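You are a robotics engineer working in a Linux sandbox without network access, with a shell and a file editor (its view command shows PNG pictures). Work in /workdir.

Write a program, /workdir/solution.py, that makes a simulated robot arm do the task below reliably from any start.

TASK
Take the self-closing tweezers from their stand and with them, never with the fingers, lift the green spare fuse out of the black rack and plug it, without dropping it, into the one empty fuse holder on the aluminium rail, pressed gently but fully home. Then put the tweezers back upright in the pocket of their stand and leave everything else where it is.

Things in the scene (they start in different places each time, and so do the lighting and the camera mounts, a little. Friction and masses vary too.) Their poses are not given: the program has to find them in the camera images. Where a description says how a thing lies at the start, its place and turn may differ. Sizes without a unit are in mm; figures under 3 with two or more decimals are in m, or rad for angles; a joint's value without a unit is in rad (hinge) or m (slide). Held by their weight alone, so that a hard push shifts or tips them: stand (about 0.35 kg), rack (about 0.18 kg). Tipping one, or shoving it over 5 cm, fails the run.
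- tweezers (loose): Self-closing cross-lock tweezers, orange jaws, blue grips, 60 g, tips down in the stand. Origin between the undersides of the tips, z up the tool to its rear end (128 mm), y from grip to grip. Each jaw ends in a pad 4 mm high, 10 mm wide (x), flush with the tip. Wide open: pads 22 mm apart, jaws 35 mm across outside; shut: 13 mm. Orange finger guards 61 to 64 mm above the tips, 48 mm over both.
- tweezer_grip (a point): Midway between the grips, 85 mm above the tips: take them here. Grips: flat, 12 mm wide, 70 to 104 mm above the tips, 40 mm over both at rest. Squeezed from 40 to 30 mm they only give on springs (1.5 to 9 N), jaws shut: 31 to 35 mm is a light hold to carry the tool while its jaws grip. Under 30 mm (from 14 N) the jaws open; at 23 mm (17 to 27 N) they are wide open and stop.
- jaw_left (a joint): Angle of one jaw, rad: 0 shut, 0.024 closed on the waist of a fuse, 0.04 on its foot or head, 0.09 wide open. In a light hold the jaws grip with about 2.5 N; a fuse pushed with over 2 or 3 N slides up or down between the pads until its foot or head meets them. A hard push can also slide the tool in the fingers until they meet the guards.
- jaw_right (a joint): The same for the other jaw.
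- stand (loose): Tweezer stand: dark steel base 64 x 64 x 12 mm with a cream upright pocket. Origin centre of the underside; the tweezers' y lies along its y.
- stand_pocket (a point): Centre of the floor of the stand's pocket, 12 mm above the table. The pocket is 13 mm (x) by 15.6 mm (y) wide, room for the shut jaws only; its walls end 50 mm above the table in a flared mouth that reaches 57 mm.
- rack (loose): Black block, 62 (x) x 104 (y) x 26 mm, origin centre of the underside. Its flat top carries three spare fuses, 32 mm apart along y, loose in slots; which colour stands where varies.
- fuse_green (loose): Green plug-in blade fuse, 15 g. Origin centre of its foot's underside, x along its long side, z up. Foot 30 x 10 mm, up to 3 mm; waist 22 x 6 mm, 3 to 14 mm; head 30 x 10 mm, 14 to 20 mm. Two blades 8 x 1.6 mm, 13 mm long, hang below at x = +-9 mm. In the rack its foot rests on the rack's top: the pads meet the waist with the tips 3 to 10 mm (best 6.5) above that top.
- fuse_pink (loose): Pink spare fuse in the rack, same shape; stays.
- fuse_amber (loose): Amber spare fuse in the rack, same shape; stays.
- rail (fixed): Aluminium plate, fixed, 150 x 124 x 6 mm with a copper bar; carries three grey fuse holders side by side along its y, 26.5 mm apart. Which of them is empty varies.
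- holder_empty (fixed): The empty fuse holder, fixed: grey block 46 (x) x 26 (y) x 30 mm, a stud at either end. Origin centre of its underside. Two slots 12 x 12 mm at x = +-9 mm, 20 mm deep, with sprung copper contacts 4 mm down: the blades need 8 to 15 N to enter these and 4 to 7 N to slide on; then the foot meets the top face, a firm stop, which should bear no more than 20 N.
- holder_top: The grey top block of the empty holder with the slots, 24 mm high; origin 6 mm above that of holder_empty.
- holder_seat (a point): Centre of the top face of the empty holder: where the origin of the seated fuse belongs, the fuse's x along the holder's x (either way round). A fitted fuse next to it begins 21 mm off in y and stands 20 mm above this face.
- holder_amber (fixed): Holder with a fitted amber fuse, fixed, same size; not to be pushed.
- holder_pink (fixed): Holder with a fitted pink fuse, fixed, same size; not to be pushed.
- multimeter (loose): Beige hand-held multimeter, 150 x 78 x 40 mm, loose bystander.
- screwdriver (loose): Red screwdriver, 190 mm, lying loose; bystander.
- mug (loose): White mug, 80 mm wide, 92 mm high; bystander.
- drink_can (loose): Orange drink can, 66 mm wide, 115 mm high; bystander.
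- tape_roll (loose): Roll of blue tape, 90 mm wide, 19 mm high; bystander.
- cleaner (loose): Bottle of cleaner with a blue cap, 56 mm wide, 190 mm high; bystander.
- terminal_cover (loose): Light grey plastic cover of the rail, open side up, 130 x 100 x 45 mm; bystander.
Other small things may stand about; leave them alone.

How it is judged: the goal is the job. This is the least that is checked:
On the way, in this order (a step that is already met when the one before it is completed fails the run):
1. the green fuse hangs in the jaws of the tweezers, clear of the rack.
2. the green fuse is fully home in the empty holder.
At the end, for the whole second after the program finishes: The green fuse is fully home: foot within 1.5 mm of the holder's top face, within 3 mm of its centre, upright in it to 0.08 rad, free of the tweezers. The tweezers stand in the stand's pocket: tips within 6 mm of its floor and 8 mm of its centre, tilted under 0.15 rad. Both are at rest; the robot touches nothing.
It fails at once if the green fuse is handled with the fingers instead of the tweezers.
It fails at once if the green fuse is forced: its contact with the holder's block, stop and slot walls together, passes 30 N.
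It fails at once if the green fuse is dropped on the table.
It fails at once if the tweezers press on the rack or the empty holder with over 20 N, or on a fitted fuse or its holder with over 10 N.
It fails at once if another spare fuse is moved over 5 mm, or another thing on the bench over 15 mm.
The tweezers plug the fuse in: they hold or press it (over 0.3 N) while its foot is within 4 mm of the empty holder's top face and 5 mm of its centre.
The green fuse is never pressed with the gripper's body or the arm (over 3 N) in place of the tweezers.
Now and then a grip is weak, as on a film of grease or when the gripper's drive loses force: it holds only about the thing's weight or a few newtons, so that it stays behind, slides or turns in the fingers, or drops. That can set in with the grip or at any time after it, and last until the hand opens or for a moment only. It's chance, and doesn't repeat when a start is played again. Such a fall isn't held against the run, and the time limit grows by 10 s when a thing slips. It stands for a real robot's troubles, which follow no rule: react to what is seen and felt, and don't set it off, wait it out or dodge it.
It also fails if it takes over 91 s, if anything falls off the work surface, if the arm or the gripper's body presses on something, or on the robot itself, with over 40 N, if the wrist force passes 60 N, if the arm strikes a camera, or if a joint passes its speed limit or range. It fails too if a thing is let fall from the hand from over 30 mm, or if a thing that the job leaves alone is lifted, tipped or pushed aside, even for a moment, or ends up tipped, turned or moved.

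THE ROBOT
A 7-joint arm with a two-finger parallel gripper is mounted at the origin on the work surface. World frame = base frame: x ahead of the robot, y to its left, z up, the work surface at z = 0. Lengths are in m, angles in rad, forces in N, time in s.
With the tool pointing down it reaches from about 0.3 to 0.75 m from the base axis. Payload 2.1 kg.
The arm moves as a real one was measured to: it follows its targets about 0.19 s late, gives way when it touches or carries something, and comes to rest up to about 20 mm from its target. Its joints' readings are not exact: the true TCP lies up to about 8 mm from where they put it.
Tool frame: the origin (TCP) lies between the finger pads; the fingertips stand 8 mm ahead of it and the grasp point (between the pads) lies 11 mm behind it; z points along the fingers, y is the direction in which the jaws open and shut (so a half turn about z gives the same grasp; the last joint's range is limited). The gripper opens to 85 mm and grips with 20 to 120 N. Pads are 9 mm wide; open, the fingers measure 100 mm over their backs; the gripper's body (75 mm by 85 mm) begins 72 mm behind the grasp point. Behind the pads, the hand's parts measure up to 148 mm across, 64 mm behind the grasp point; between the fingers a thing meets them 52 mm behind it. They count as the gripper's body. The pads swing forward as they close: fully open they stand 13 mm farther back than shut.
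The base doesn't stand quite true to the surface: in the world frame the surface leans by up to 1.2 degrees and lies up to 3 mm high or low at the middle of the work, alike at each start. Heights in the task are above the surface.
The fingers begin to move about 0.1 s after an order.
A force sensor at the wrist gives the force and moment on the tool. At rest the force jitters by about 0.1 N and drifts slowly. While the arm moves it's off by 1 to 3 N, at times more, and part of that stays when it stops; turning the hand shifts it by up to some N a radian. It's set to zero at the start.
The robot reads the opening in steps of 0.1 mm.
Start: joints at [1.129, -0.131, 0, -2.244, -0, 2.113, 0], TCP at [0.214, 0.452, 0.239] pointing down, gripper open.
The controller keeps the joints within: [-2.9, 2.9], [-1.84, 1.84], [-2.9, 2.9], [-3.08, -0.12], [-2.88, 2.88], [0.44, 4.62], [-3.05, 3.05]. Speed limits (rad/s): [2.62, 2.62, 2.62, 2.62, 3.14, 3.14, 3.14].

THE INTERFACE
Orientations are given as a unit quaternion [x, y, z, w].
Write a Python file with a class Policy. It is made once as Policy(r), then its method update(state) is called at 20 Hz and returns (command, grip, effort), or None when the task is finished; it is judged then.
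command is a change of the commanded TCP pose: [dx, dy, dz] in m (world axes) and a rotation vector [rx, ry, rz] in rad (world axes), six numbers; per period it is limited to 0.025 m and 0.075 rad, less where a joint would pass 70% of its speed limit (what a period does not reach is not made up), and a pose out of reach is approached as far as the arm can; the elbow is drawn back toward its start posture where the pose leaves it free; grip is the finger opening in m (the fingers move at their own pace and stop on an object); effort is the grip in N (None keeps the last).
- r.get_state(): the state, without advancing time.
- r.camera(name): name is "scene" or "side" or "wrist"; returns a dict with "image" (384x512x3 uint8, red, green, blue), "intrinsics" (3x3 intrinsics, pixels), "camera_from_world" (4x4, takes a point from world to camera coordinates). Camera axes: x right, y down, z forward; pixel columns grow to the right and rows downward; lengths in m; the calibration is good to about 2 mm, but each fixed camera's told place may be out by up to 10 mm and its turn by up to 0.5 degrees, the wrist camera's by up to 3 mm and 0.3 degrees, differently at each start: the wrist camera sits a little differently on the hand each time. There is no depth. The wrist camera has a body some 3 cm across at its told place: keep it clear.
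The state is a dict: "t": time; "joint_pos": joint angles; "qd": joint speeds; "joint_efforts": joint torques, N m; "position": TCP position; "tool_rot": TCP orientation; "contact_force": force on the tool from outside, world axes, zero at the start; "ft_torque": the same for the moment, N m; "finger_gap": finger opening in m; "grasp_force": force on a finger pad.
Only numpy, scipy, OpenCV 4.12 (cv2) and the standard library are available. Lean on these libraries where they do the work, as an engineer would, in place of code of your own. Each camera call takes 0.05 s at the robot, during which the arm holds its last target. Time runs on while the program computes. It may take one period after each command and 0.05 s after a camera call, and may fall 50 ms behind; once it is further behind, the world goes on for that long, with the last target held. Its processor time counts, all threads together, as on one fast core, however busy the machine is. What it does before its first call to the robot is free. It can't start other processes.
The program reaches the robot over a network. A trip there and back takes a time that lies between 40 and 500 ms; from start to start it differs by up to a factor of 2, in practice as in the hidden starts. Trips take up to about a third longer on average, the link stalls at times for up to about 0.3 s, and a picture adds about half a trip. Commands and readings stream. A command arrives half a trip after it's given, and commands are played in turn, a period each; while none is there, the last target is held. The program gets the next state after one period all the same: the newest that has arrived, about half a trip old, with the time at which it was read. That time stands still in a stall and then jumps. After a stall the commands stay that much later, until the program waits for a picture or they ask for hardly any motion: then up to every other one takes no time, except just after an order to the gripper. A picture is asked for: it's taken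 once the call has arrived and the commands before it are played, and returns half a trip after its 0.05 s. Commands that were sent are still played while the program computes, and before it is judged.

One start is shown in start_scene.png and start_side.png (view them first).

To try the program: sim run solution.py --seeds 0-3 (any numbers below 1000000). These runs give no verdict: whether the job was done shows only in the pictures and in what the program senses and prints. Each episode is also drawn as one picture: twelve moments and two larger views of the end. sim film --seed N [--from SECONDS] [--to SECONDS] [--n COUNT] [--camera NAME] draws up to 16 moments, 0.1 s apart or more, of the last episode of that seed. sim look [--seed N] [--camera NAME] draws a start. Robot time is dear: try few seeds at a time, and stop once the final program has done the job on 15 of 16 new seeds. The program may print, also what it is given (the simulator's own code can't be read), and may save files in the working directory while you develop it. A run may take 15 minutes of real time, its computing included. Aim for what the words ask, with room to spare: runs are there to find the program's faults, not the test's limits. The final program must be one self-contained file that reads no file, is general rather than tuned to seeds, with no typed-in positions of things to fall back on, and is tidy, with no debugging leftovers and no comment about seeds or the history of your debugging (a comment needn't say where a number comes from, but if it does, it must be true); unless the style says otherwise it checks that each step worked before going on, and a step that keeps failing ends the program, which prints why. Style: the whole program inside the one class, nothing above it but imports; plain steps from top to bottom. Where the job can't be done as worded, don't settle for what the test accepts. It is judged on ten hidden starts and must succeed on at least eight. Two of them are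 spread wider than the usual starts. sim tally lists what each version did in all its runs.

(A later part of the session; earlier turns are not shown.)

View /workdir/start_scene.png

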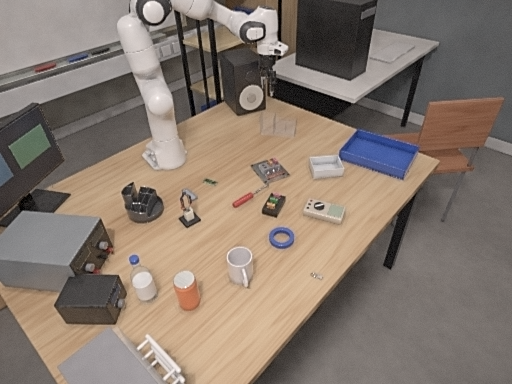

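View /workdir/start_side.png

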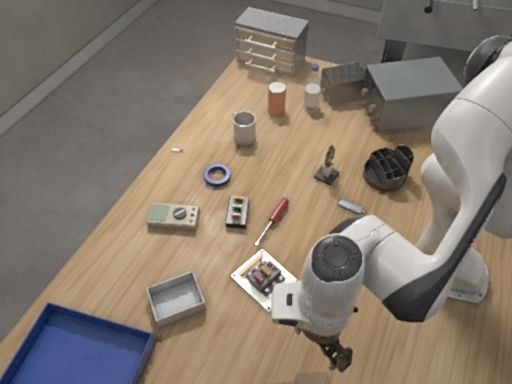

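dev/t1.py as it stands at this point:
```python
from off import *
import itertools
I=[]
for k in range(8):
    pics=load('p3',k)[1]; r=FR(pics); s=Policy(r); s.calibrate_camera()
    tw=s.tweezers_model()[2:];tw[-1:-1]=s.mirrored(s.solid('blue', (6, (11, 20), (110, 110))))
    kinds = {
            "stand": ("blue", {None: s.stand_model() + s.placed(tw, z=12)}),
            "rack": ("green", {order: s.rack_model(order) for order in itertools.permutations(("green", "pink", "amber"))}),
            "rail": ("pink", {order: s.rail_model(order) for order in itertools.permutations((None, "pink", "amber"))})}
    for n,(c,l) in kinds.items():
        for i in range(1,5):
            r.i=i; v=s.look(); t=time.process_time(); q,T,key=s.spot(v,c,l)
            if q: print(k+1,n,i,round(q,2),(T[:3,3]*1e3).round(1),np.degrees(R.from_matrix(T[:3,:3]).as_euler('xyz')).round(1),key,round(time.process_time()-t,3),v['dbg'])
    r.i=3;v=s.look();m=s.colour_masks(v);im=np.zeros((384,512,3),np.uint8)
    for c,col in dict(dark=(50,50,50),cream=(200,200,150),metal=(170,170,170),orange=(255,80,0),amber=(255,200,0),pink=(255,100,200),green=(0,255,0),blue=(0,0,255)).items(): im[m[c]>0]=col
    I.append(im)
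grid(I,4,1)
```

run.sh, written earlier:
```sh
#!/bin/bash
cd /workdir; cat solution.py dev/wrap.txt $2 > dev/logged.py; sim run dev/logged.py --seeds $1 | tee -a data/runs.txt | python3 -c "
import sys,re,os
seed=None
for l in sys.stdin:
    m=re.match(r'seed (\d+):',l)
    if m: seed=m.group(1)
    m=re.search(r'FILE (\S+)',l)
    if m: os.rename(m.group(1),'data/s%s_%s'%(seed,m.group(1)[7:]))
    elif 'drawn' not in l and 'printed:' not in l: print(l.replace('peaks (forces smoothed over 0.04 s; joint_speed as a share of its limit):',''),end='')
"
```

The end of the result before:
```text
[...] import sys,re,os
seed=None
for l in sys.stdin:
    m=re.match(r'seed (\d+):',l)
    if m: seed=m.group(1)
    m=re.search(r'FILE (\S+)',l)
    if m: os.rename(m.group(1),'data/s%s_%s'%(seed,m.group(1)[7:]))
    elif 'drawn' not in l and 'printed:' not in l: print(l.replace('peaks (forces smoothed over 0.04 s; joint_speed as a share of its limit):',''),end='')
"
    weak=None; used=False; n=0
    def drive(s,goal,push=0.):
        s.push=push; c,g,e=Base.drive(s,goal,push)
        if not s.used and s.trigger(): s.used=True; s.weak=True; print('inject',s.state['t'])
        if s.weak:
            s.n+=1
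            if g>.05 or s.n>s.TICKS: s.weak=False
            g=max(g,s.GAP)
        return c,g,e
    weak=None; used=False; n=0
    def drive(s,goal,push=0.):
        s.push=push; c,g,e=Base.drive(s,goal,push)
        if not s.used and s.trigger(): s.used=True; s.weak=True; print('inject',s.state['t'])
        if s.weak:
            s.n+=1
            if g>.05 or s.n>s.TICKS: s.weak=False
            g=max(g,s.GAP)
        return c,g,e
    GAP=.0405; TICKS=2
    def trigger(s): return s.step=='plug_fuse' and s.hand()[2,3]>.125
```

```bash
cd /workdir && sed -n 288,495p solution.py; cat dev/wrap.txt; cat dev/sum.py
```

```text
        yield from self.repeat(self.put_tweezers_back)
        yield from self.repeat(self.take_tweezers)

    def carry(self, goal):
        """Brings the tweezers to a pose from above, checking the hold before going down. Returns the view there."""
        yield from self.cross(self.hand_for(goal))
        self.check_hold(self.look())
        yield from self.move(self.hand_for(goal))
        yield from self.settle(.003)
        view = self.look()
        self.check_hold(view)
        return view

    def hand_for(self, tweezers):
        return tweezers @ np.linalg.inv(self.held)

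    def has_slipped(self):
        """Whether the tweezers have slid or turned in the fingers, or have pushed them apart."""
        return self.held[2, 3] < -.009 or abs(self.held[0, 2]) > .1 or self.state["finger_gap"] > self.HOLD + .002

    def check_hold(self, view, jaws=True):
        if not self.measure_held(view, jaws):
            raise RuntimeError("the tweezers are no longer in the hand")

    def measure_held(self, view, jaws=True):
        """Updates where the tweezers are in the hand, searching wider if they have moved. Returns whether they are there."""
        def fit(guess):
            return self.fit(view, view["hand"] @ guess, self.tweezers_model(jaws), self.IN_FINGERS, [(view["hand"], self.hand_model())], search=14)

        pose, quality = fit(self.held)
        if quality < .72:
            guesses = [self.pose([0, 0, .085], [0, turn, 0]) @ self.pose([0, 0, slide - .085])
                       for slide in (.002, -.006, -.014, -.022, -.03) for turn in (0, -.15, .15, -.3, .3)]
            pose, quality = max([(pose, quality)] + [fit(guess) for guess in guesses], key=lambda found: found[1])
        if quality > .5:
            self.held = np.linalg.inv(view["hand"]) @ pose
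        return quality > .5

    # ------------------------------------------------------------------ where things are

    def seat(self):
        return self.facing(self.rail @ self.pose([0, .0265 * (self.fitted.index(None) - 1), .036]))

    def find_tweezers_in_stand(self, view):
        """Updates the stand's pose and returns that of the tweezers in it, or None if they are not there."""
        tweezers = self.tweezers_model(jaws=False)
        whole = self.stand_model() + self.placed(tweezers, z=12)
        guesses = self.stand, self.facing(self.stand @ self.pose(turn=[0, 0, np.pi / 2]))       # the base is square
        stand, quality = max((self.fit(view, guess, whole, self.ON_BENCH, self.covers(view), search=20) for guess in guesses),
                             key=lambda found: found[1])
        pose, seen = self.fit(view, self.above(stand, .012), tweezers, self.STANDING, self.covers(view), search=16)
        if min(quality, seen) < .5:
            return None
        self.stand = stand
        return pose

    def measure_gripped(self, view):
        """Updates where the green fuse is in the jaws. Returns whether it is there."""
        tweezers = view["hand"] @ self.held
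        pose, quality = self.fit(view, tweezers @ self.gripped, self.fuse_model("green"), self.IN_JAWS, self.covers(view)[:2], search=3)
        if quality > .45:
            self.gripped = np.linalg.inv(tweezers) @ pose
        return quality > .45

    def covers(self, view):
        """The hand, the tweezers in it and the fuse in them, as (pose, model) pairs that hide what lies behind."""
        covers = [(view["hand"], self.hand_model())]
        if self.held is not None:
            covers.append((view["hand"] @ self.held, self.tweezers_model()))
            if self.gripped is not None:
                covers.append((view["hand"] @ self.held @ self.gripped, self.fuse_model("green")))
        return covers

    # ------------------------------------------------------------------ models
    # A model is a list of convex parts (colour, corners), lowest first. Sizes are given in mm, as seen
    # with their rounded edges. A part without a colour only hides others.

    @staticmethod
    def solid(colour, *boxes):
        """The hull of boxes, each three spans: (from, to), or a half width about zero."""
        corners = [c for box in boxes for c in itertools.product(*[(-s, s) if np.isscalar(s) else s for s in box])]
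        return colour, np.array(corners) / 1000

    @staticmethod
    def placed(parts, x=0, y=0, z=0):
        return [(colour, corners + np.array([x, y, z]) / 1000) for colour, corners in parts]

    @staticmethod
    def mirrored(*parts):
        return [(colour, corners * [1, side, 1]) for colour, corners in parts for side in (1, -1)]

    def fingertip_model(self):
        return self.mirrored(self.solid("dark", (4.1, (42.7, 49.4), (0, 36))),
                             self.solid(None, ((-7, 0), (46, 58), (13, 13)), ((-12, 0), (44, 62), (46, 46))),
                             self.solid(None, (9, (40, 62), (33, 46))))

    def hand_model(self):
        y = 500 * self.state["finger_gap"]
        z = 67 + 13 * (self.state["finger_gap"] / self.OPEN) ** 3
        finger = self.solid(None, (5, (y - 1, y + 9), (z, z)), (8, (y - 1, y + 24), (z + 25, z + 25)))
        links = self.solid(None, ((-8, 30), (.75 * y, 85), (z + 47, 150)))
        return self.mirrored(finger, links) + [self.solid(None, ((5, 40), 40, (137, 150)))]

    def tweezers_model(self, jaws=True):
        """The tweezers, shut or closed on the gripped fuse; without their jaws for when those may be hidden."""
        def swung(part, way):
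            return part[0], part[1] + np.outer(.122 - part[1][:, 2], [0, way * angle, 0])

        angle = 0 if self.gripped is None else .024
        jaw = swung(self.solid("orange", (5, (2.8, 6.25), (0, 35))), 1)
        crossing = self.solid(None, (5, 6 + 80 * angle, (35, 35)), (5, 11, (58, 58)))
        guard = swung(self.solid("orange", (6.95, (10.2, 24), (61, 64))), -1)
        grip = self.solid(None, (6.5, (8, 19), (66, 66)), (6.5, (10, 20), (104, 104)), (6, (3, 10), (118, 118)))
        cap = self.solid("blue", (4.15, 4.65, (120.8, 128.5)), (4.15, 5.65, (121.8, 127.5)), (5.15, 4.65, (121.8, 127.5)))
        pads = [self.solid(None, (5, 3, (0, 4)))] if self.gripped is None else []
        return (pads + self.mirrored(jaw) if jaws else []) + [crossing] + self.mirrored(guard, grip) + [cap]

    def stand_model(self):
        return [self.solid("dark", (31.55, 31.55, (1.7, 11))), self.solid("cream", (12.8, 14, (12, 50))),
                self.solid("cream", (11.6, 15.2, (55, 57))), self.solid("cream", (13.6, 13.2, (55, 57)))]

    def fuse_model(self, colour):
        """The top face is a part of its own: its edge shows even when the foot below lies in shadow."""
        body = [self.solid(colour, box) for box in ((15, 5, (.7, 2.3)), (11, 3, (3, 14)), (15, 5, (15, 18.5)))]
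        return body + [self.solid(colour + " top", (15, 4.9, (19, 19)))]

    def rack_model(self, order):
        fuses = [self.placed(self.fuse_model(colour), y=32 * (i - 1), z=26) for i, colour in enumerate(order)]
        return sum(fuses, [self.solid("dark", (31.2, 52.3, (1.2, 24.8)))])

    def rail_model(self, order):
        screw = self.solid("dark", (2.2, 3.9, (8, 8)), (4.5, 0, (8, 8)))
        terminal = [self.solid("orange", (7.2, 6.9, (19, 19))), self.solid(None, (4, 4, (19, 25)))]
        contacts = [self.solid("orange", (5, 4, (29, 29)))]
        parts = [self.solid("metal", (75, 62, (0, 6))), self.solid("orange", ((52, 63), 46.3, (15, 18)))]
        for x, y in itertools.product((-68, 68), (-55, 55)):
            parts += self.placed([screw], x, y)
        for x, y in itertools.product((-33.1, 33.1), (-26.5, 0, 26.5)):
            parts += self.placed(terminal, x, y)
        parts.append(self.solid(None, (23, 39.5, (6, 36))))
        for x in (-9, 9):
            parts += self.placed(contacts, x, 26.5 * (order.index(None) - 1))
        for colour in filter(None, order):
            parts += self.placed(self.fuse_model(colour), y=26.5 * (order.index(colour) - 1), z=36)
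        return parts

    # ------------------------------------------------------------------ seeing

    def look(self):
        return self.prepare(self.r.camera("wrist"))

    def prepare(self, picture):
        hand = np.linalg.inv(picture["camera_from_world"]) @ self.told_mount
        return {"image": cv2.GaussianBlur(picture["image"].astype(np.float32), (0, 0), .7), "hand": hand,
                "matrix": picture["intrinsics"] @ (self.mount @ np.linalg.inv(hand))[:3]}

    @staticmethod
    def project(view, pose, points):
        matrix = view["matrix"] @ pose
        pixels = points @ matrix[:, :3].T + matrix[:, 3]
        return pixels[..., :2] / pixels[..., 2:]

    def colour_masks(self, view):
        """Which pixels have which colour, judged against the bench that fills most of the picture."""
        if "masks" not in view:
            r, g, b = cv2.split(np.log((view["image"] + 1) / np.median(view["image"][:240:6, ::6], axis=(0, 1))))
            nearest = np.argmin([(r - g - red) ** 2 + (b - g - blue) ** 2 for red, blue in self.TINTS.values()], axis=0)
            masks = {colour: (nearest == i) & (g > -1.6) for i, colour in enumerate(self.TINTS)}
            masks.update(dark=~masks["wood"] & (g < -.3), cream=masks["metal"])
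            view["masks"] = {colour: mask.astype(np.float32) for colour, mask in masks.items()}
        return view["masks"]

    def spot(self, view, colour, layouts):
        """Tries each layout, at every turn, on each small blob of a colour. Returns (quality, pose, layout's key)."""
        masks, matrix = self.colour_masks(view), view["matrix"]
        _, labels, stats, centres = cv2.connectedComponentsWithStats(masks[colour].astype(np.uint8))
        small = (stats[:, cv2.CC_STAT_AREA] > 15) & (stats[:, cv2.CC_STAT_AREA] < 700)
        spots = np.r_[centres[small], 5 * np.argwhere(small[labels[::5, ::5]])[:, ::-1]]
        angles = np.radians(np.arange(0, 360, 6))
        turns = Rotation.from_euler("z", angles).as_matrix()
        guesses = []
        for key, parts in layouts.items() if len(spots) else ():
            tops = [(c.split()[0], corners[corners[:, 2] == corners[:, 2].max()]) for c, corners in parts if c]
            anchor = [top for c, top in tops if c == colour][-1].mean(axis=0)
            level = np.c_[matrix[:, :2], matrix[:, 2] * anchor[2] + matrix[:, 3]]
            places = cv2.perspectiveTransform(spots[None], np.linalg.inv(level))[0]
            places = np.c_[places, np.full(len(places), anchor[2])][:, None] - turns @ anchor
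            marks = {"wood": [tops[0][1] * [1.25, 1.25, 0]]}
            for c, top in tops:
                marks.setdefault(c, []).append(np.unique(.7 * top + .3 * top.mean(axis=0), axis=0))
            scores = 0
            for c, points in marks.items():
                points = np.concatenate(points) @ turns.transpose(0, 2, 1) + places[:, :, None]
                pixels = self.project(view, np.eye(4), points.reshape(-1, 3)).reshape(len(spots), -1, 2)
                hits = cv2.remap(masks[c], pixels.astype(np.float32), None, cv2.INTER_LINEAR)
                scores = scores + hits.reshape(len(spots), len(angles), -1).mean(axis=2) / len(marks)
            for quarter in np.split(np.arange(len(angles)), 4):
                i, j = np.unravel_index(scores[:, quarter].argmax(), (len(spots), len(quarter)))
                guesses.append((scores[i, quarter[j]], self.pose(places[i, quarter[j]], [0, 0, angles[quarter[j]]]), key))
        found = [(0, None, None)]
        for score, guess, key in sorted(guesses, key=lambda g: -g[0])[:4]:
            column, row = self.project(view, guess, np.zeros(3))
            if score > .5 and 50 < column < 462 and row > 25:
                pose, quality = self.fit(view, guess, layouts[key], self.ON_BENCH, self.covers(view), search=6)
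                found.append((np.sqrt(score * quality), pose, key))
        return max(found, key=lambda f: f[0])

    def outline(self, view, pose, parts, covers):


Base = Policy
class Policy(Base):
    def __init__(s, r):
        s.log=[]; s.pics=[]; s.fits=[]; s.step='start'; s.push=0; s.quiet=False
        np.set_printoptions(precision=1,suppress=True,linewidth=200)
        Base.__init__(s, r)
    def update(s, st):
        import pickle,time,traceback,os
        try: c=Base.update(s, st)
        except Exception: print(traceback.format_exc()); c=None
        s.log.append(dict(st,goal=s.path[-1],hand=s.hand(),sent=s.sent,grip=s.gap,step=s.step,push=s.push,trim=s.trim.copy(),held=s.held))
        if c is None:
            n='data/r_%d_%d.pkl'%(time.time()*1000,os.getpid()); print('FILE',n)
            pickle.dump((s.log,s.pics,s.fits,s.mount,s.told_mount,{k:getattr(s,k,None) for k in ('stand','rack','rail','spares','fitted')}),open(n,'wb'))
        return c
    def drive(s,goal,push=0.):
        s.push=push; return Base.drive(s,goal,push)
    def prepare(s,p):
        s.pics.append(('wrist',p,s.state,s.step)); return Base.prepare(s,p)
    def spot(s,*a):
        s.quiet=True; r=Base.spot(s,*a); s.quiet=False; return r
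    def fit(s,view,guess,parts,spread,covers=(),search=10):
        T,q=Base.fit(s,view,guess,parts,spread,covers,search)
        if not s.quiet: s.fits.append(dict(pic=len(s.pics)-1,guess=guess,parts=parts,spread=spread,covers=covers,search=search,T=T,q=q,t=s.state['t'],step=s.step))
        return T,q
    def repeat(s,step):
        old=s.step; s.step=step.__name__; yield from Base.repeat(s,step); s.step=old
from rep import *
def refit(s,pics,f,model=None):
    v=s.prepare(pics[f['pic']][1]); return s.fit(v,f['guess'],model or f['parts'],f['spread'],f['covers'],f['search'])
def summary(seed):
    s,log,pics,fits,obj=get(seed); s.__dict__.update(obj)
    best={}
    for f in fits:
        k=(f['pic'],name(f),len(f['parts']),str(f['spread'])) if name(f)!='stand+' else id(f)
        if k not in best or f['q']>best[k]['q']: best[k]=f
    fits=list(best.values())
    H=lambda f:s.prepare(pics[f['pic']][1])['hand']
    tw=[f for f in fits if name(f)=='tw' and f['spread']==s.IN_FINGERS]
    out='%s heldz %s pitch %s'%(seed,[float(loc(H(f),f['T'])[2]) for f in tw],[int(loc(H(f),f['T'])[4]) for f in tw])
    q={}
    for f in fits: q.setdefault(name(f),[]).append(f['q'])
    q['stand+']=np.max(np.reshape(q['stand+'],(-1,2)),1)
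    out+='\n    minq '+' '.join('%s %.2f'%(k,min(v)) for k,v in q.items())
    P=[x for x in log if x['push']>0]
    if P:
        s.rail=[f for f in fits if name(f)=='rail'][0]['T']
        E=np.array([loc(s.seat(),x['hand']@x['held']) for x in P]); F=np.array([x['contact_force'][2] for x in P]);F-=F[:4].mean()
        G=np.array([loc(x['goal'],x['hand']) for x in P]); m=(E[:,2]>13)&(E[:,2]<21)
        i=np.argmax(F>6); j=np.argmax((F>1.1)&(np.roll(F,-1)>1.1)&(np.roll(F,-2)>1.1))
        out+='\n    first contact %.1f, entry peak %.1f, seated %.1f, Fmax %.1f, lateral at entry %s, press %.1fs'%(E[j,2],F[E[:,2]>E[-1,2]+3].max(),E[i,2],F.max(),abs(G[m,:2]).max(0),P[-1]['t']-P[0]['t'])
    g=[f for f in fits if name(f)=='fuse' and f['step']=='release_fuse']
    if g: out+=' seat off %s'%loc(g[-1]['guess'],g[-1]['T'])[[0,1,5]]
    r=[f for f in fits if name(f)=='rack']
    if r:
        n=[f for f in fits if name(f)=='fuse' and f['spread']==s.IN_JAWS][0]; v=s.prepare(pics[n['pic']][1])
        T,qq=s.fit(v,r[-1]['T'],[p for p in r[-1]['parts'] if p[0]!='green'],s.ON_BENCH,n['covers']); out+='\n    rack moved %s'%loc(r[-1]['T'],T)[[0,1,2,5]]
    st=[f for f in fits if name(f)=='stand+']
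    if len(st)>2: out+=' stand moved %s lean %s'%(loc(max(st[:2],key=lambda f:f['q'])['T'],max(st[-2:],key=lambda f:f['q'])['T'])[[0,1,2,5]],loc(fits[-1]['guess'],fits[-1]['T'])[3:5])
    for step in ('take_tweezers','put_tweezers_back'):
        L=[x for x in log if x['step']==step and x['hand'][2,3]<obj['stand'][2,3]+.058]
        if L: Fz=np.array([x['contact_force'] for x in L]); out+=' | %s dF %s'%(step[:3],abs(Fz-np.median(Fz,0)).max(0).round(1))
    print(out)
if __name__=='__main__':
    for k in sys.argv[1:]: summary(k)
```

```bash
cd /workdir && cat > dev/inj_e.txt <<'E'
    def grasp(s,tweezers):
        off=s.pose([0,0,.085],[0,-.16,0])@s.pose([0,0,.013-.085])
        yield from Base.grasp(s,tweezers@off)
        s.held=np.eye(4)
    def lift_off(s):
        yield from s.rise(.01)
    def has_slipped(s): return False
E
cat > dev/inj_f.txt <<'E'
    def job(s):
        s.aims=itertools.chain([.0075],itertools.cycle((0,.0018,-.0018)))
        yield from Base.job(s)
E
dev/run.sh 17 dev/inj_e.txt; dev/run.sh 18 dev/inj_f.txt; cd dev; cd ..; python3 dev/sum.py 17 18
```

```text
seed 17: ran (51.92 s, 0.73 s of it while the program computed)
   {'wrist_N': 12.42, 'joint_speed': 0.24}
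    Done at 50.1 s.
1 run
seed 18: ran (56.48 s, 0.35 s of it while the program computed)
   {'wrist_N': 12.17, 'joint_speed': 0.24}
    plug_fuse at 32.2 s: the blades miss the slots
    Done at 54.9 s.
1 run
17 heldz [-12.6, -13.5, -12.6, -12.4, -12.5, -10.7, -11.9, -11.6, -11.8] pitch [179, 156, 159, 159, 160, 186, 167, 164, 164]
    minq fing 1.00 stand+ 0.89 tw 0.81 rack 0.92 fuse 0.89 rail 0.76 stand 0.94
    first contact 14.8, entry peak 3.1, seated 4.0, Fmax 13.4, lateral at entry [0.9 0.5], press 6.5s seat off [ 1.1  0.3 -6.4]
    rack moved [-0.   0.5 -0.  -0. ] stand moved [-0.1  0.1 -0.5 -0. ] lean [-3.6  7.9] | tak dF [0.9 1.  1.7] | put dF [1.1 1.3 2.1]
18 heldz [0.8, 0.7, 0.5, -0.2, -0.6, 0.9, 0.9, 0.8, 1.0, 0.8, 0.9, 0.8, 0.7] pitch [-10, -13, -10, -2, 0, -10, -8, -7, -11, 6, -10, -14, 1]
    minq fing 0.83 stand+ 0.93 tw 0.76 rack 0.93 fuse 0.91 rail 0.78 stand 0.86
    first contact 18.8, entry peak 8.3, seated 15.5, Fmax 12.8, lateral at entry [0.6 0.8], press 12.8s seat off [-1.2 -0.  -0.3]
    rack moved [ 0.1 -0.3 -0.  -1.6] stand moved [-0.1 -0.1  0.2  3.2] lean [-0.3 -1. ] | tak dF [1.  1.1 1.9] | put dF [1.1 0.9 1.5]
```

```bash
cd /workdir && ls pics | tail -30; for s in 200 201 202 203 204 205 206 207 208 209 210 211; do sim look --seed $s --camera scene | tail -1; done
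```

```text
film_26_7.png
film_26_8.png
film_26_9.png
film_27_7.png
film_28_14.png
film_29_15.png
film_2_0.png
film_30_16.png
film_31_16.png
film_32_17.png
film_33_18.png
look_1.png
look_10.png
look_11.png
look_12.png
look_13.png
look_14.png
look_2.png
look_3.png
look_4.png
look_5.png
look_6.png
look_7.png
look_8.png
look_9.png
m.png
m2.png
m3.png
p.png
part_0_0.png
picture: /workdir/pics/look_15.png
picture: /workdir/pics/look_16.png
picture: /workdir/pics/look_17.png
picture: /workdir/pics/look_18.png
picture: /workdir/pics/look_19.png
picture: /workdir/pics/look_20.png
picture: /workdir/pics/look_21.png
picture: /workdir/pics/look_22.png
picture: /workdir/pics/look_23.png
picture: /workdir/pics/look_24.png
picture: /workdir/pics/look_25.png
picture: /workdir/pics/look_26.png
```

```bash
cd /workdir && python3 -c "
import cv2,numpy as np
I=[cv2.resize(cv2.imread(f'pics/look_{i}.png'),(512,384)) for i in range(15,27)]
cv2.imwrite('pics/m.png',np.vstack([np.hstack(I[k:k+4]) for k in (0,4,8)]))"
```

View /workdir/pics/m.png

View /workdir/pics/film_32_17.png

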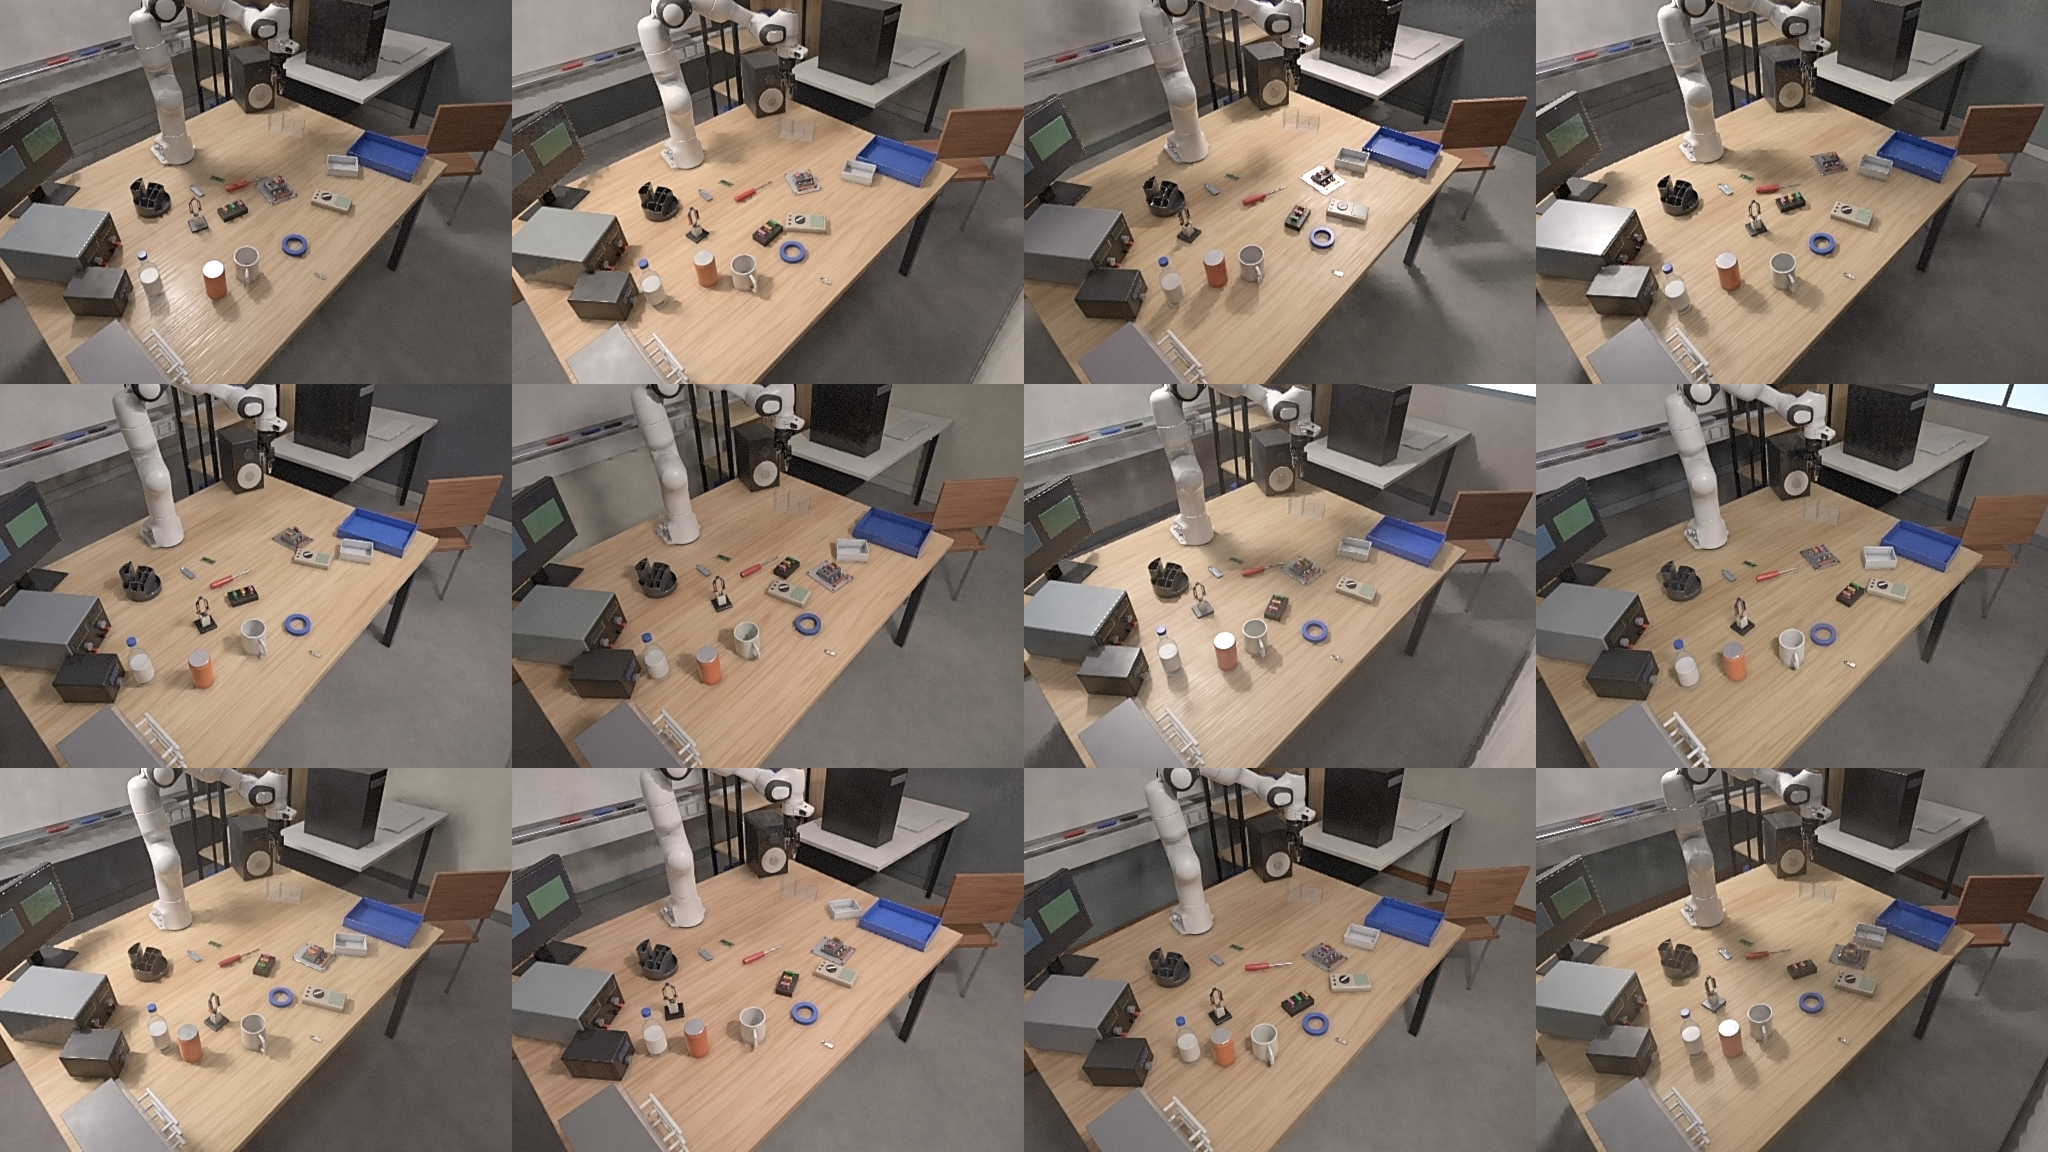

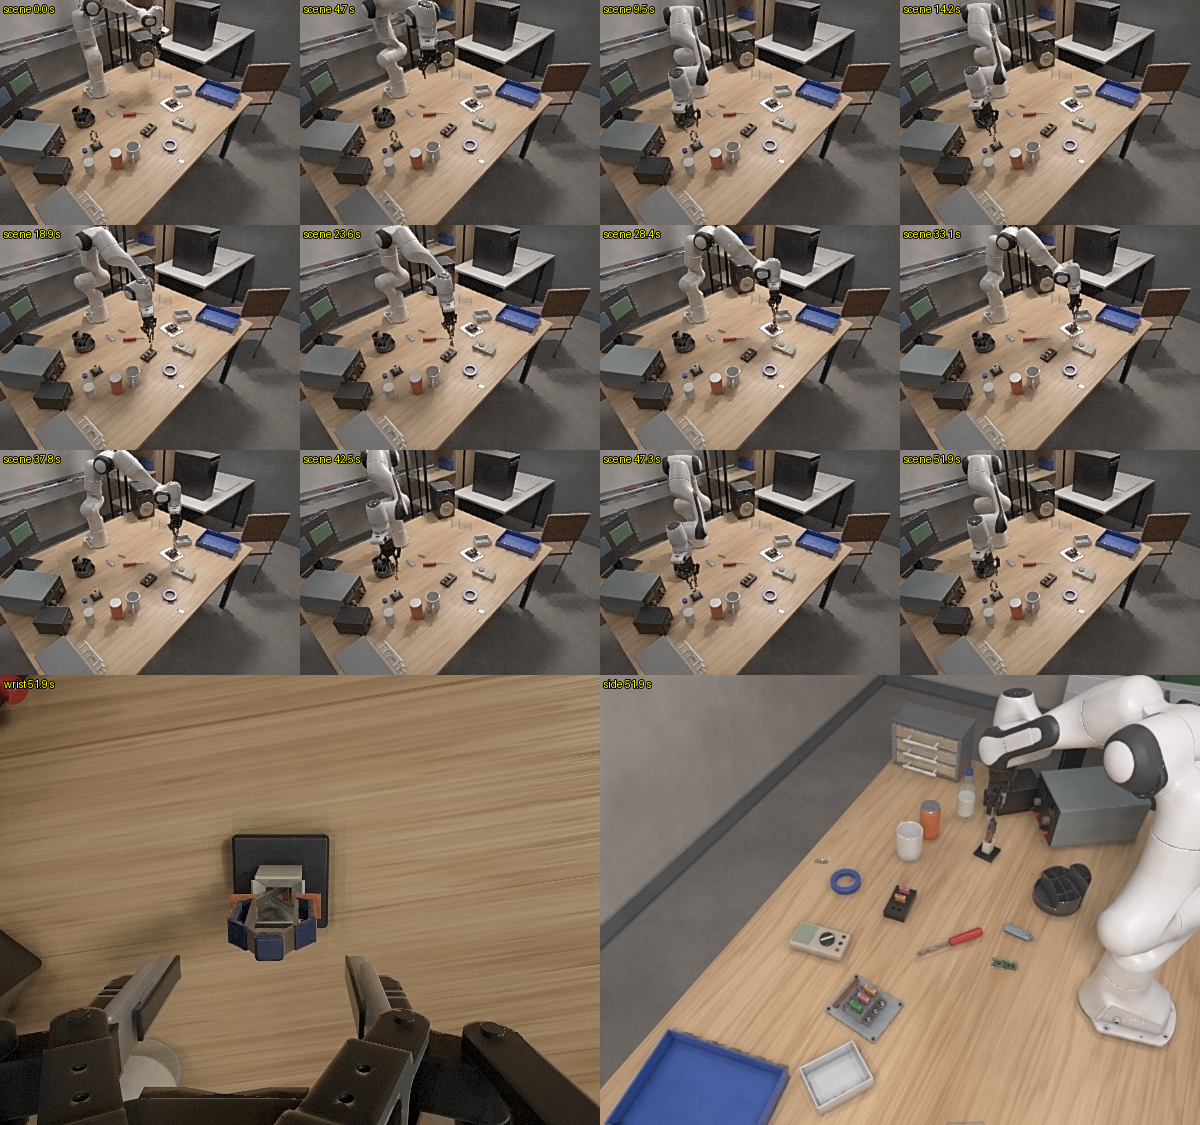

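```bash
cd /workdir && md5sum solution.py && sim run solution.py --seeds 200-203 | tee -a data/final.txt
```

```text
d9d9c9143b862ee87ee7db2d60ffd66e  solution.py
seed 200: ran (48.53 s, 0.48 s of it while the program computed)
  peaks (forces smoothed over 0.04 s; joint_speed as a share of its limit): {'wrist_N': 12.76, 'joint_speed': 0.24}
  printed:
    Done at 47.0 s.
seed 201: ran (67.32 s, 1.05 s of it while the program computed)
  peaks (forces smoothed over 0.04 s; joint_speed as a share of its limit): {'wrist_N': 12.58, 'joint_speed': 0.42}
  printed:
    Done at 65.6 s.
seed 202: ran (52.28 s, 0.49 s of it while the program computed)
  peaks (forces smoothed over 0.04 s; joint_speed as a share of its limit): {'wrist_N': 12.42, 'joint_speed': 0.24}
  printed:
    Done at 50.7 s.
seed 203: ran (51.41 s, 0.38 s of it while the program computed)
  peaks (forces smoothed over 0.04 s; joint_speed as a share of its limit): {'wrist_N': 12.53, 'joint_speed': 0.24}
  printed:
    Done at 49.8 s.
seed 200 drawn, picture: /workdir/pics/film_37_200.png
seed 201 drawn, picture: /workdir/pics/film_37_201.png
seed 202 drawn, picture: /workdir/pics/film_37_202.png
seed 203 drawn, picture: /workdir/pics/film_37_203.png
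4 run
```

View /workdir/pics/film_37_201.png

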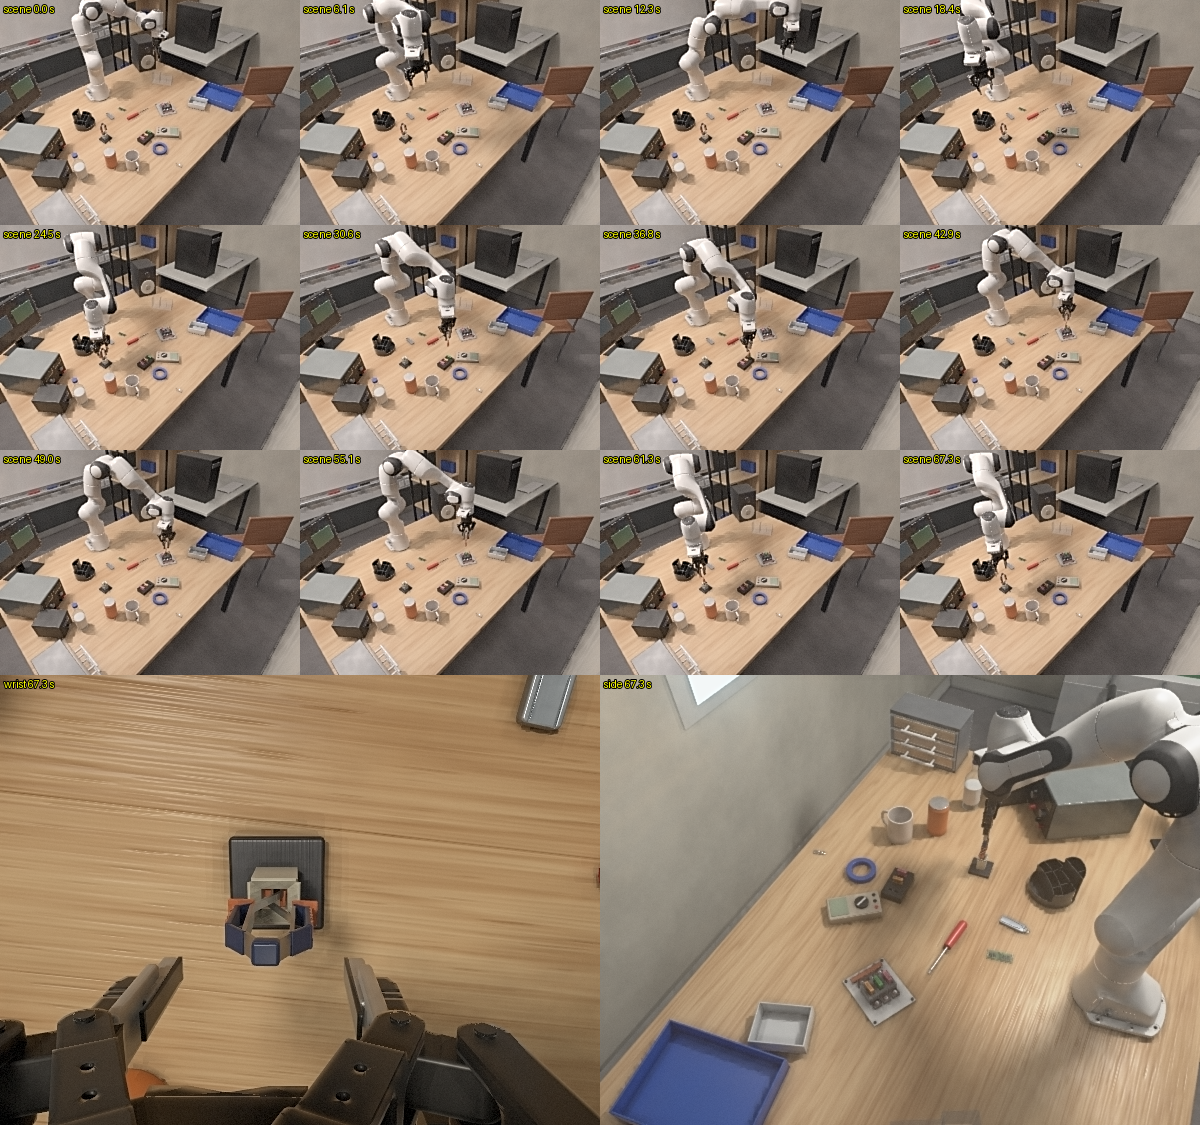

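```bash
cd /workdir && cat > dev/surv.txt <<'E'
    def job(s):
        s.calibrate_camera()
        yield from s.survey()
    def spot(s,*a):
        s.quiet=True; r=Base.spot(s,*a); s.quiet=False
        print(round(s.state['t'],1),a[1],round(float(r[0]),2),None if r[1] is None else r[1][:3,3]*1000); return r
E
dev/run.sh 201 dev/surv.txt; cat dev/rep.py; ls data | head -80
```

```text
seed 201: ran (19.08 s, 1.04 s of it while the program computed)
   {'wrist_N': 1.78, 'joint_speed': 0.42}
    2.0 blue 0.42 [635.7  12.7  -0.9]
    2.0 green 0.0 None
    2.0 pink 0.78 [506.1 238.7  -4.1]
    3.6 blue 0.0 None
    3.6 green 0.88 [613.3 -86.3   1.4]
    3.6 pink 0.73 [503.8 239.4  -7.8]
    5.3 blue 0.0 None
    5.3 green 0.91 [610.1 -86.4  -0.5]
    5.3 pink 0.0 None
    6.8 blue 0.34 [ 573.7 -548.6    1.9]
    6.8 green 0.94 [607.2 -87.1  -1.2]
    6.8 pink 0.0 None
    8.7 blue 0.0 None
    8.7 green 0.89 [611.6 -87.9  -0.4]
    8.7 pink 0.0 None
    10.3 blue 0.0 None
    10.3 green 0.78 [614.1 -87.7   2.1]
    10.3 pink 0.64 [503.9 237.   -3.5]
    12.0 blue 0.0 None
    12.0 green 0.0 None
    12.0 pink 0.0 None
    13.5 blue 0.0 None
    13.5 green 0.0 None
    13.5 pink 0.74 [508.1 240.   -5.1]
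    15.3 blue 0.4 [602.  -68.4  -2.6]
    15.3 green 0.89 [612.9 -84.8   0.1]
    15.3 pink 0.73 [504.3 242.3  -8.2]
    17.3 blue 0.74 [ 416.5 -266.5    1.8]
    17.3 green 0.4 [610.8 -79.8  -0.4]
    17.3 pink 0.0 None
1 run
from off import *
def get(seed,i=-1):
    log,pics,fits,mount,told,obj=load('s%s_'%seed,i); s=Policy(FR(pics)); s.mount=mount;s.told_mount=told
    return s,log,pics,fits,obj
def name(f): 
    c=[p[0] for p in f['parts']]; return 'rail' if 'metal' in c else 'stand+' if 'cream' in c and 'blue' in c else 'stand' if 'cream' in c else 'rack' if 'pink' in c else 'fuse' if 'green' in c else 'tw' if 'blue' in c else 'fing'
def loc(A,B): d=np.linalg.inv(A)@B; return (np.r_[d[:3,3],R.from_matrix(d[:3,:3]).as_rotvec()]*1e3).round(1)
if __name__=='__main__':
    s,log,pics,fits,obj=get(sys.argv[1],int(sys.argv[2]) if len(sys.argv)>2 else -1); I=[]
    for f in fits:
        v=s.prepare(pics[f['pic']][1]); print('%.1f'%f['t'],f['step'],name(f),'q=%.2f'%f['q'],loc(f['guess'],f['T']),'in hand',loc(v['hand'],f['T']))
        if name(f)!='fing': I.append(draw(s,v,f['T'],f['parts'],f['covers'],2,200))
    grid(I,5,1)
    t=[x['t'] for x in log]; e=np.array([loc(x['goal'],x['hand']) for x in log])
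    plot([('err xy',t,np.clip(e[:,:2],-4,4)),('err z',t,np.clip(e[:,2],-4,4)),('rot',t,np.clip(e[:,3:],-30,30)),('f',t,[[*x['contact_force'],x['push']] for x in log]),('gap,gf',t,[[x['finger_gap']*1e3,x['grasp_force']] for x in log]),('z',t,[min(.15,x['hand'][2,3]) for x in log]),('trim',t,[x['trim'][:3]*1e3 for x in log])],1,1900,180)
final.txt
p1_1799214191079.pkl
p2_1799214408821.pkl
p3_1799214857298.pkl
p3_1799214857487.pkl
p3_1799214857983.pkl
p3_1799214859030.pkl
p3_1799214865913.pkl
p3_1799214866301.pkl
p3_1799214866855.pkl
p3_1799214868743.pkl
p4_1799215060894.pkl
runs.txt
s0_1799215796659_12901.pkl
s0_1799215927921_14490.pkl
s10_1799216817268_24423.pkl
s11_1799216823217_24538.pkl
s12_1799216825120_24690.pkl
s13_1799216821641_24693.pkl
s14_1799217085497_1971.pkl
s15_1799217168156_3542.pkl
s16_1799217225138_5636.pkl
s16_1799217287633_6975.pkl
s17_1799217402846_8029.pkl
s18_1799217455455_9267.pkl
s1_1799215927291_14491.pkl
s201_1799217620352_18606.pkl
s2_1799216040459_16562.pkl
s3_1799216032644_16564.pkl
s4_1799216038635_16566.pkl
s5_1799216036003_16567.pkl
s6_1799216764876_20998.pkl
s7_1799216760718_20996.pkl
s7_1799216989560_707.pkl
s8_1799216766666_20997.pkl
s9_1799216766705_21000.pkl
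```

```bash
cd /workdir && cat dev/off.py; cat > dev/t1.py <<'E'
from rep import *
s,log,pics,fits,obj=get(201)
I=[]
for i in (2,3,4,5,9,10):
    v=s.prepare(pics[i][1]); im=pics[i][1]['image'][...,::-1].copy(); m=s.colour_masks(v)
    c,r=s.project(v,obj['stand'],np.array([0,0,.12])).astype(int); print(i,c,r,s.project(v,obj['stand'],np.zeros(3)))
    o=im.copy(); o[m['blue']>0]=(255,0,0); o[m['cream']>0]=(255,255,255); o[(m['dark']>0)&(m['blue']==0)&(m['cream']==0)]=(0,0,0)
    I.append(np.vstack([im,o]))
cv2.imwrite('pics/m.png',np.vstack([np.hstack(I[:3]),np.hstack(I[3:])]))
E
python3 dev/t1.py
```

View /workdir/pics/m.png

```text
import sys;sys.path.insert(0,'dev');sys.path.insert(0,'.')
from util import *
import time
from solution import Policy
class FR:
    def __init__(s,pics): s.pics=pics;s.i=0
    def get_state(s): return s.pics[s.i][2]
    def camera(s,n): return s.pics[s.i][1]
def draw(P,v,T,parts,covers=(),f=2,crop=None):
    im=cv2.resize(np.clip(v['image'],0,255).astype(np.uint8),None,fx=f,fy=f,interpolation=cv2.INTER_CUBIC)
    pts,n,c=P.outline(v,T,parts,covers); px=P.project(v,T,pts)
    if len(px):
      sh,ok=P.edges(v,px,n,c,2)
      for p,s,o in zip(px,sh,ok): cv2.circle(im,tuple(np.round((p+.5)*f-.5).astype(int)),1+(f>2),(0,255,0) if o and abs(s)<.5 else (255,255,0) if o and abs(s)<1 else (255,0,0),-1)
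    if crop:
        m=np.clip((px.min(0)+px.max(0))/2-crop/2 if len(px) else np.zeros(2),0,[512-crop,384-crop]).astype(int)*f; im=im[m[1]:m[1]+crop*f,m[0]:m[0]+crop*f]
    return im
2 -82 60 [-11.8825  64.7963]
3 130 61 [155.5598  65.2912]
4 292 -1 [282.0506  17.6936]
5 28 -78 [ 78.4652 -41.4737]
9 -13 178 [ 39.4137 158.0035]
10 268 179 [263.5003 158.4258]
```

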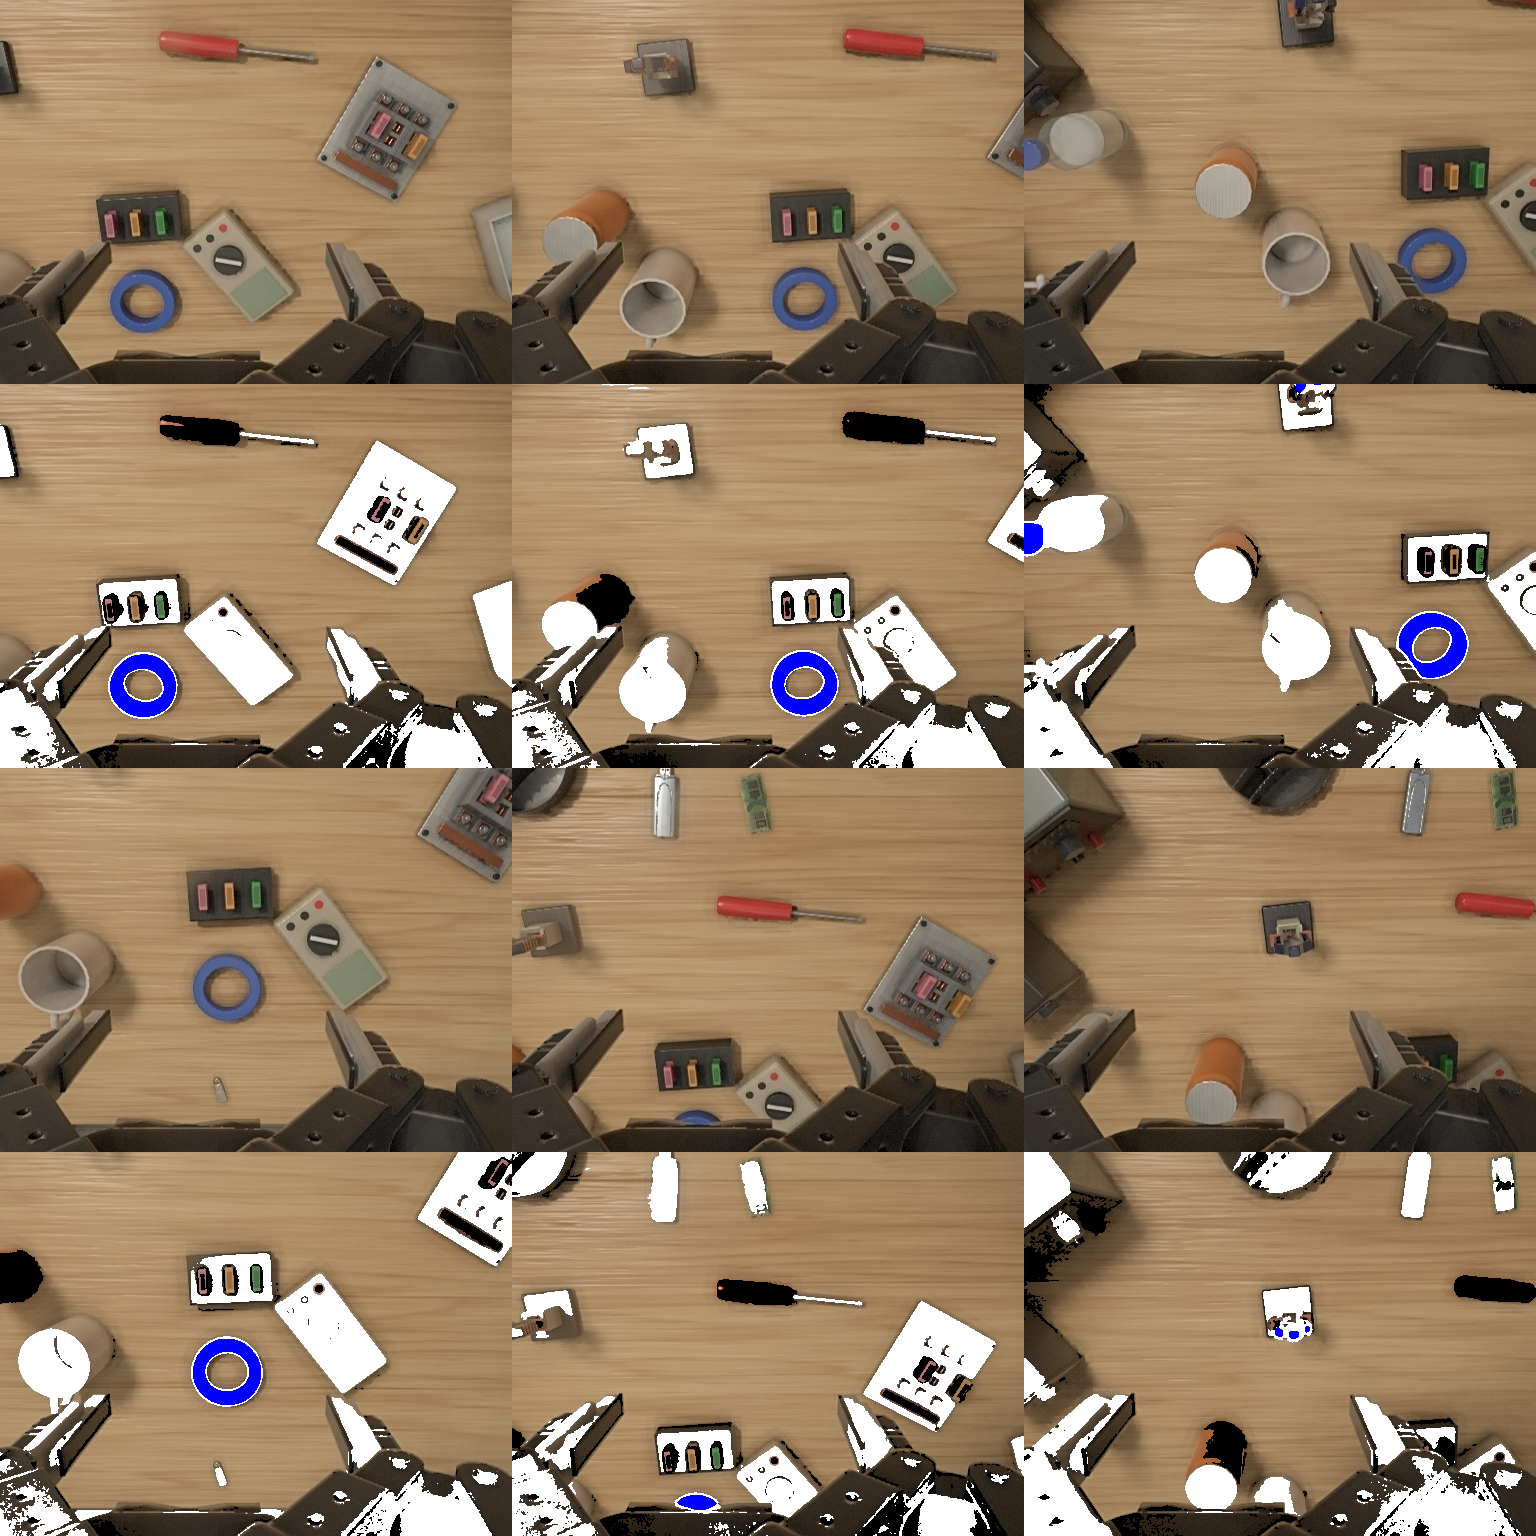

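```bash
cd /workdir && cat > dev/t2.py <<'E'
from rep import *
import itertools
for seed in list(range(2,19))+[201]:
    s,log,pics,fits,obj=get(seed)
    if obj['stand'] is None: continue
    tw=s.tweezers_model(jaws=False); tw[-1:-1]=s.mirrored(s.solid("blue",(6,(11,20),(110,110)))); M=s.stand_model()+s.placed(tw,z=12)
    out=[]
    for p in pics[1:]:
        if p[3]!='start': break
        v=s.prepare(p[1]); c,r=s.project(v,obj['stand'],np.zeros(3))
        if 50<c<462 and 25<r<260:
            q=s.fit(v,obj['stand'],M,s.ON_BENCH,s.covers(v),search=6)[1]
            m=s.colour_masks(v); _,l,st,ce=cv2.connectedComponentsWithStats(m['dark'].astype(np.uint8))
            k=np.argmin(np.linalg.norm(ce-[c,r],axis=1)+1e3*(st[:,4]<300))
            out.append('(%d,%d) q%.2f spot%.2f area %d off %s'%(c,r,q,s.spot(v,'blue',{None:M})[0],st[k,4],(ce[k]-[c,r]).round()))
    print(seed,*[(obj[k][:2,3]*1000).round() for k in('stand','rack','rail')],sum(p[3]=='start' for p in pics)-1,out)
E
python3 dev/t2.py
```

```text
2 [ 458. -172.] [466.  73.] [548. 248.] 2 ['(66,98) q0.89 spot0.75 area 1377 off [ 2. -1.]']
3 [ 465. -170.] [547.  38.] [423. 203.] 2 ['(67,102) q0.75 spot0.72 area 1585 off [-3.  1.]']
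4 [ 423. -186.] [ 712. -119.] [462. 256.] 3 ['(52,68) q0.90 spot0.39 area 1328 off [0. 2.]', '(220,71) q0.72 spot0.72 area 2007 off [-5. -1.]']
5 [ 542. -257.] [590. -62.] [481. 207.] 3 ['(168,161) q0.85 spot0.74 area 1788 off [-7.  4.]']
6 [ 413. -284.] [652. -37.] [628. 285.] 3 ['(141,62) q0.73 spot0.70 area 1655 off [-2.  1.]']
7 [ 430. -241.] [ 673. -117.] [635. 217.] 3 ['(176,76) q0.80 spot0.77 area 2217 off [-5. -0.]']
8 [ 418. -259.] [ 559. -133.] [525. 284.] 3 ['(161,66) q0.78 spot0.76 area 2138 off [-7. -0.]']
9 [ 448. -270.] [584.  -5.] [565. 323.] 4 ['(155,91) q0.86 spot0.41 area 1938 off [-6. -0.]', '(280,43) q0.86 spot0.74 area 2076 off [-3. -5.]']
10 [ 470. -297.] [672. 118.] [522. 163.] 3 ['(134,109) q0.80 spot0.73 area 2105 off [-10.   1.]']
11 [ 367. -361.] [ 638. -103.] [599. 164.] 3 ['(77,25) q0.77 spot0.65 area 2457 off [-14.  -2.]']
12 [ 530. -310.] [631.  59.] [522. 233.] 4 ['(127,154) q0.75 spot0.57 area 1071 off [6. 1.]', '(247,110) q0.79 spot0.75 area 2014 off [-3. -2.]']
13 [ 538. -297.] [537. 135.] [615. 326.] 3 ['(138,161) q0.82 spot0.68 area 1170 off [ 2. -5.]']
14 [ 442. -198.] [ 693. -107.] [535. 241.] 3 ['(211,86) q0.68 spot0.66 area 683 off [ 3. 14.]']
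15 [ 397. -179.] [526. -28.] [542. 362.] 3 ['(53,47) q0.80 spot0.00 area 1434 off [-2.  3.]', '(223,48) q0.82 spot0.75 area 1970 off [-5. -2.]']
16 [ 547. -301.] [665. -91.] [413. 187.] 3 ['(135,168) q0.80 spot0.70 area 1249 off [ 1. -4.]']
17 [ 447. -363.] [596. -50.] [532. 278.] 3 ['(79,88) q0.80 spot0.74 area 2196 off [-13.   1.]']
18 [ 531. -186.] [607. -13.] [524. 241.] 2 ['(63,155) q0.83 spot0.78 area 2008 off [-9.  7.]']
201 [ 416. -267.] [607. -87.] [506. 239.] 10 ['(155,65) q0.71 spot0.00 area 650 off [ 9. 15.]', '(263,158) q0.82 spot0.74 area 930 off [ -2. -11.]']
```

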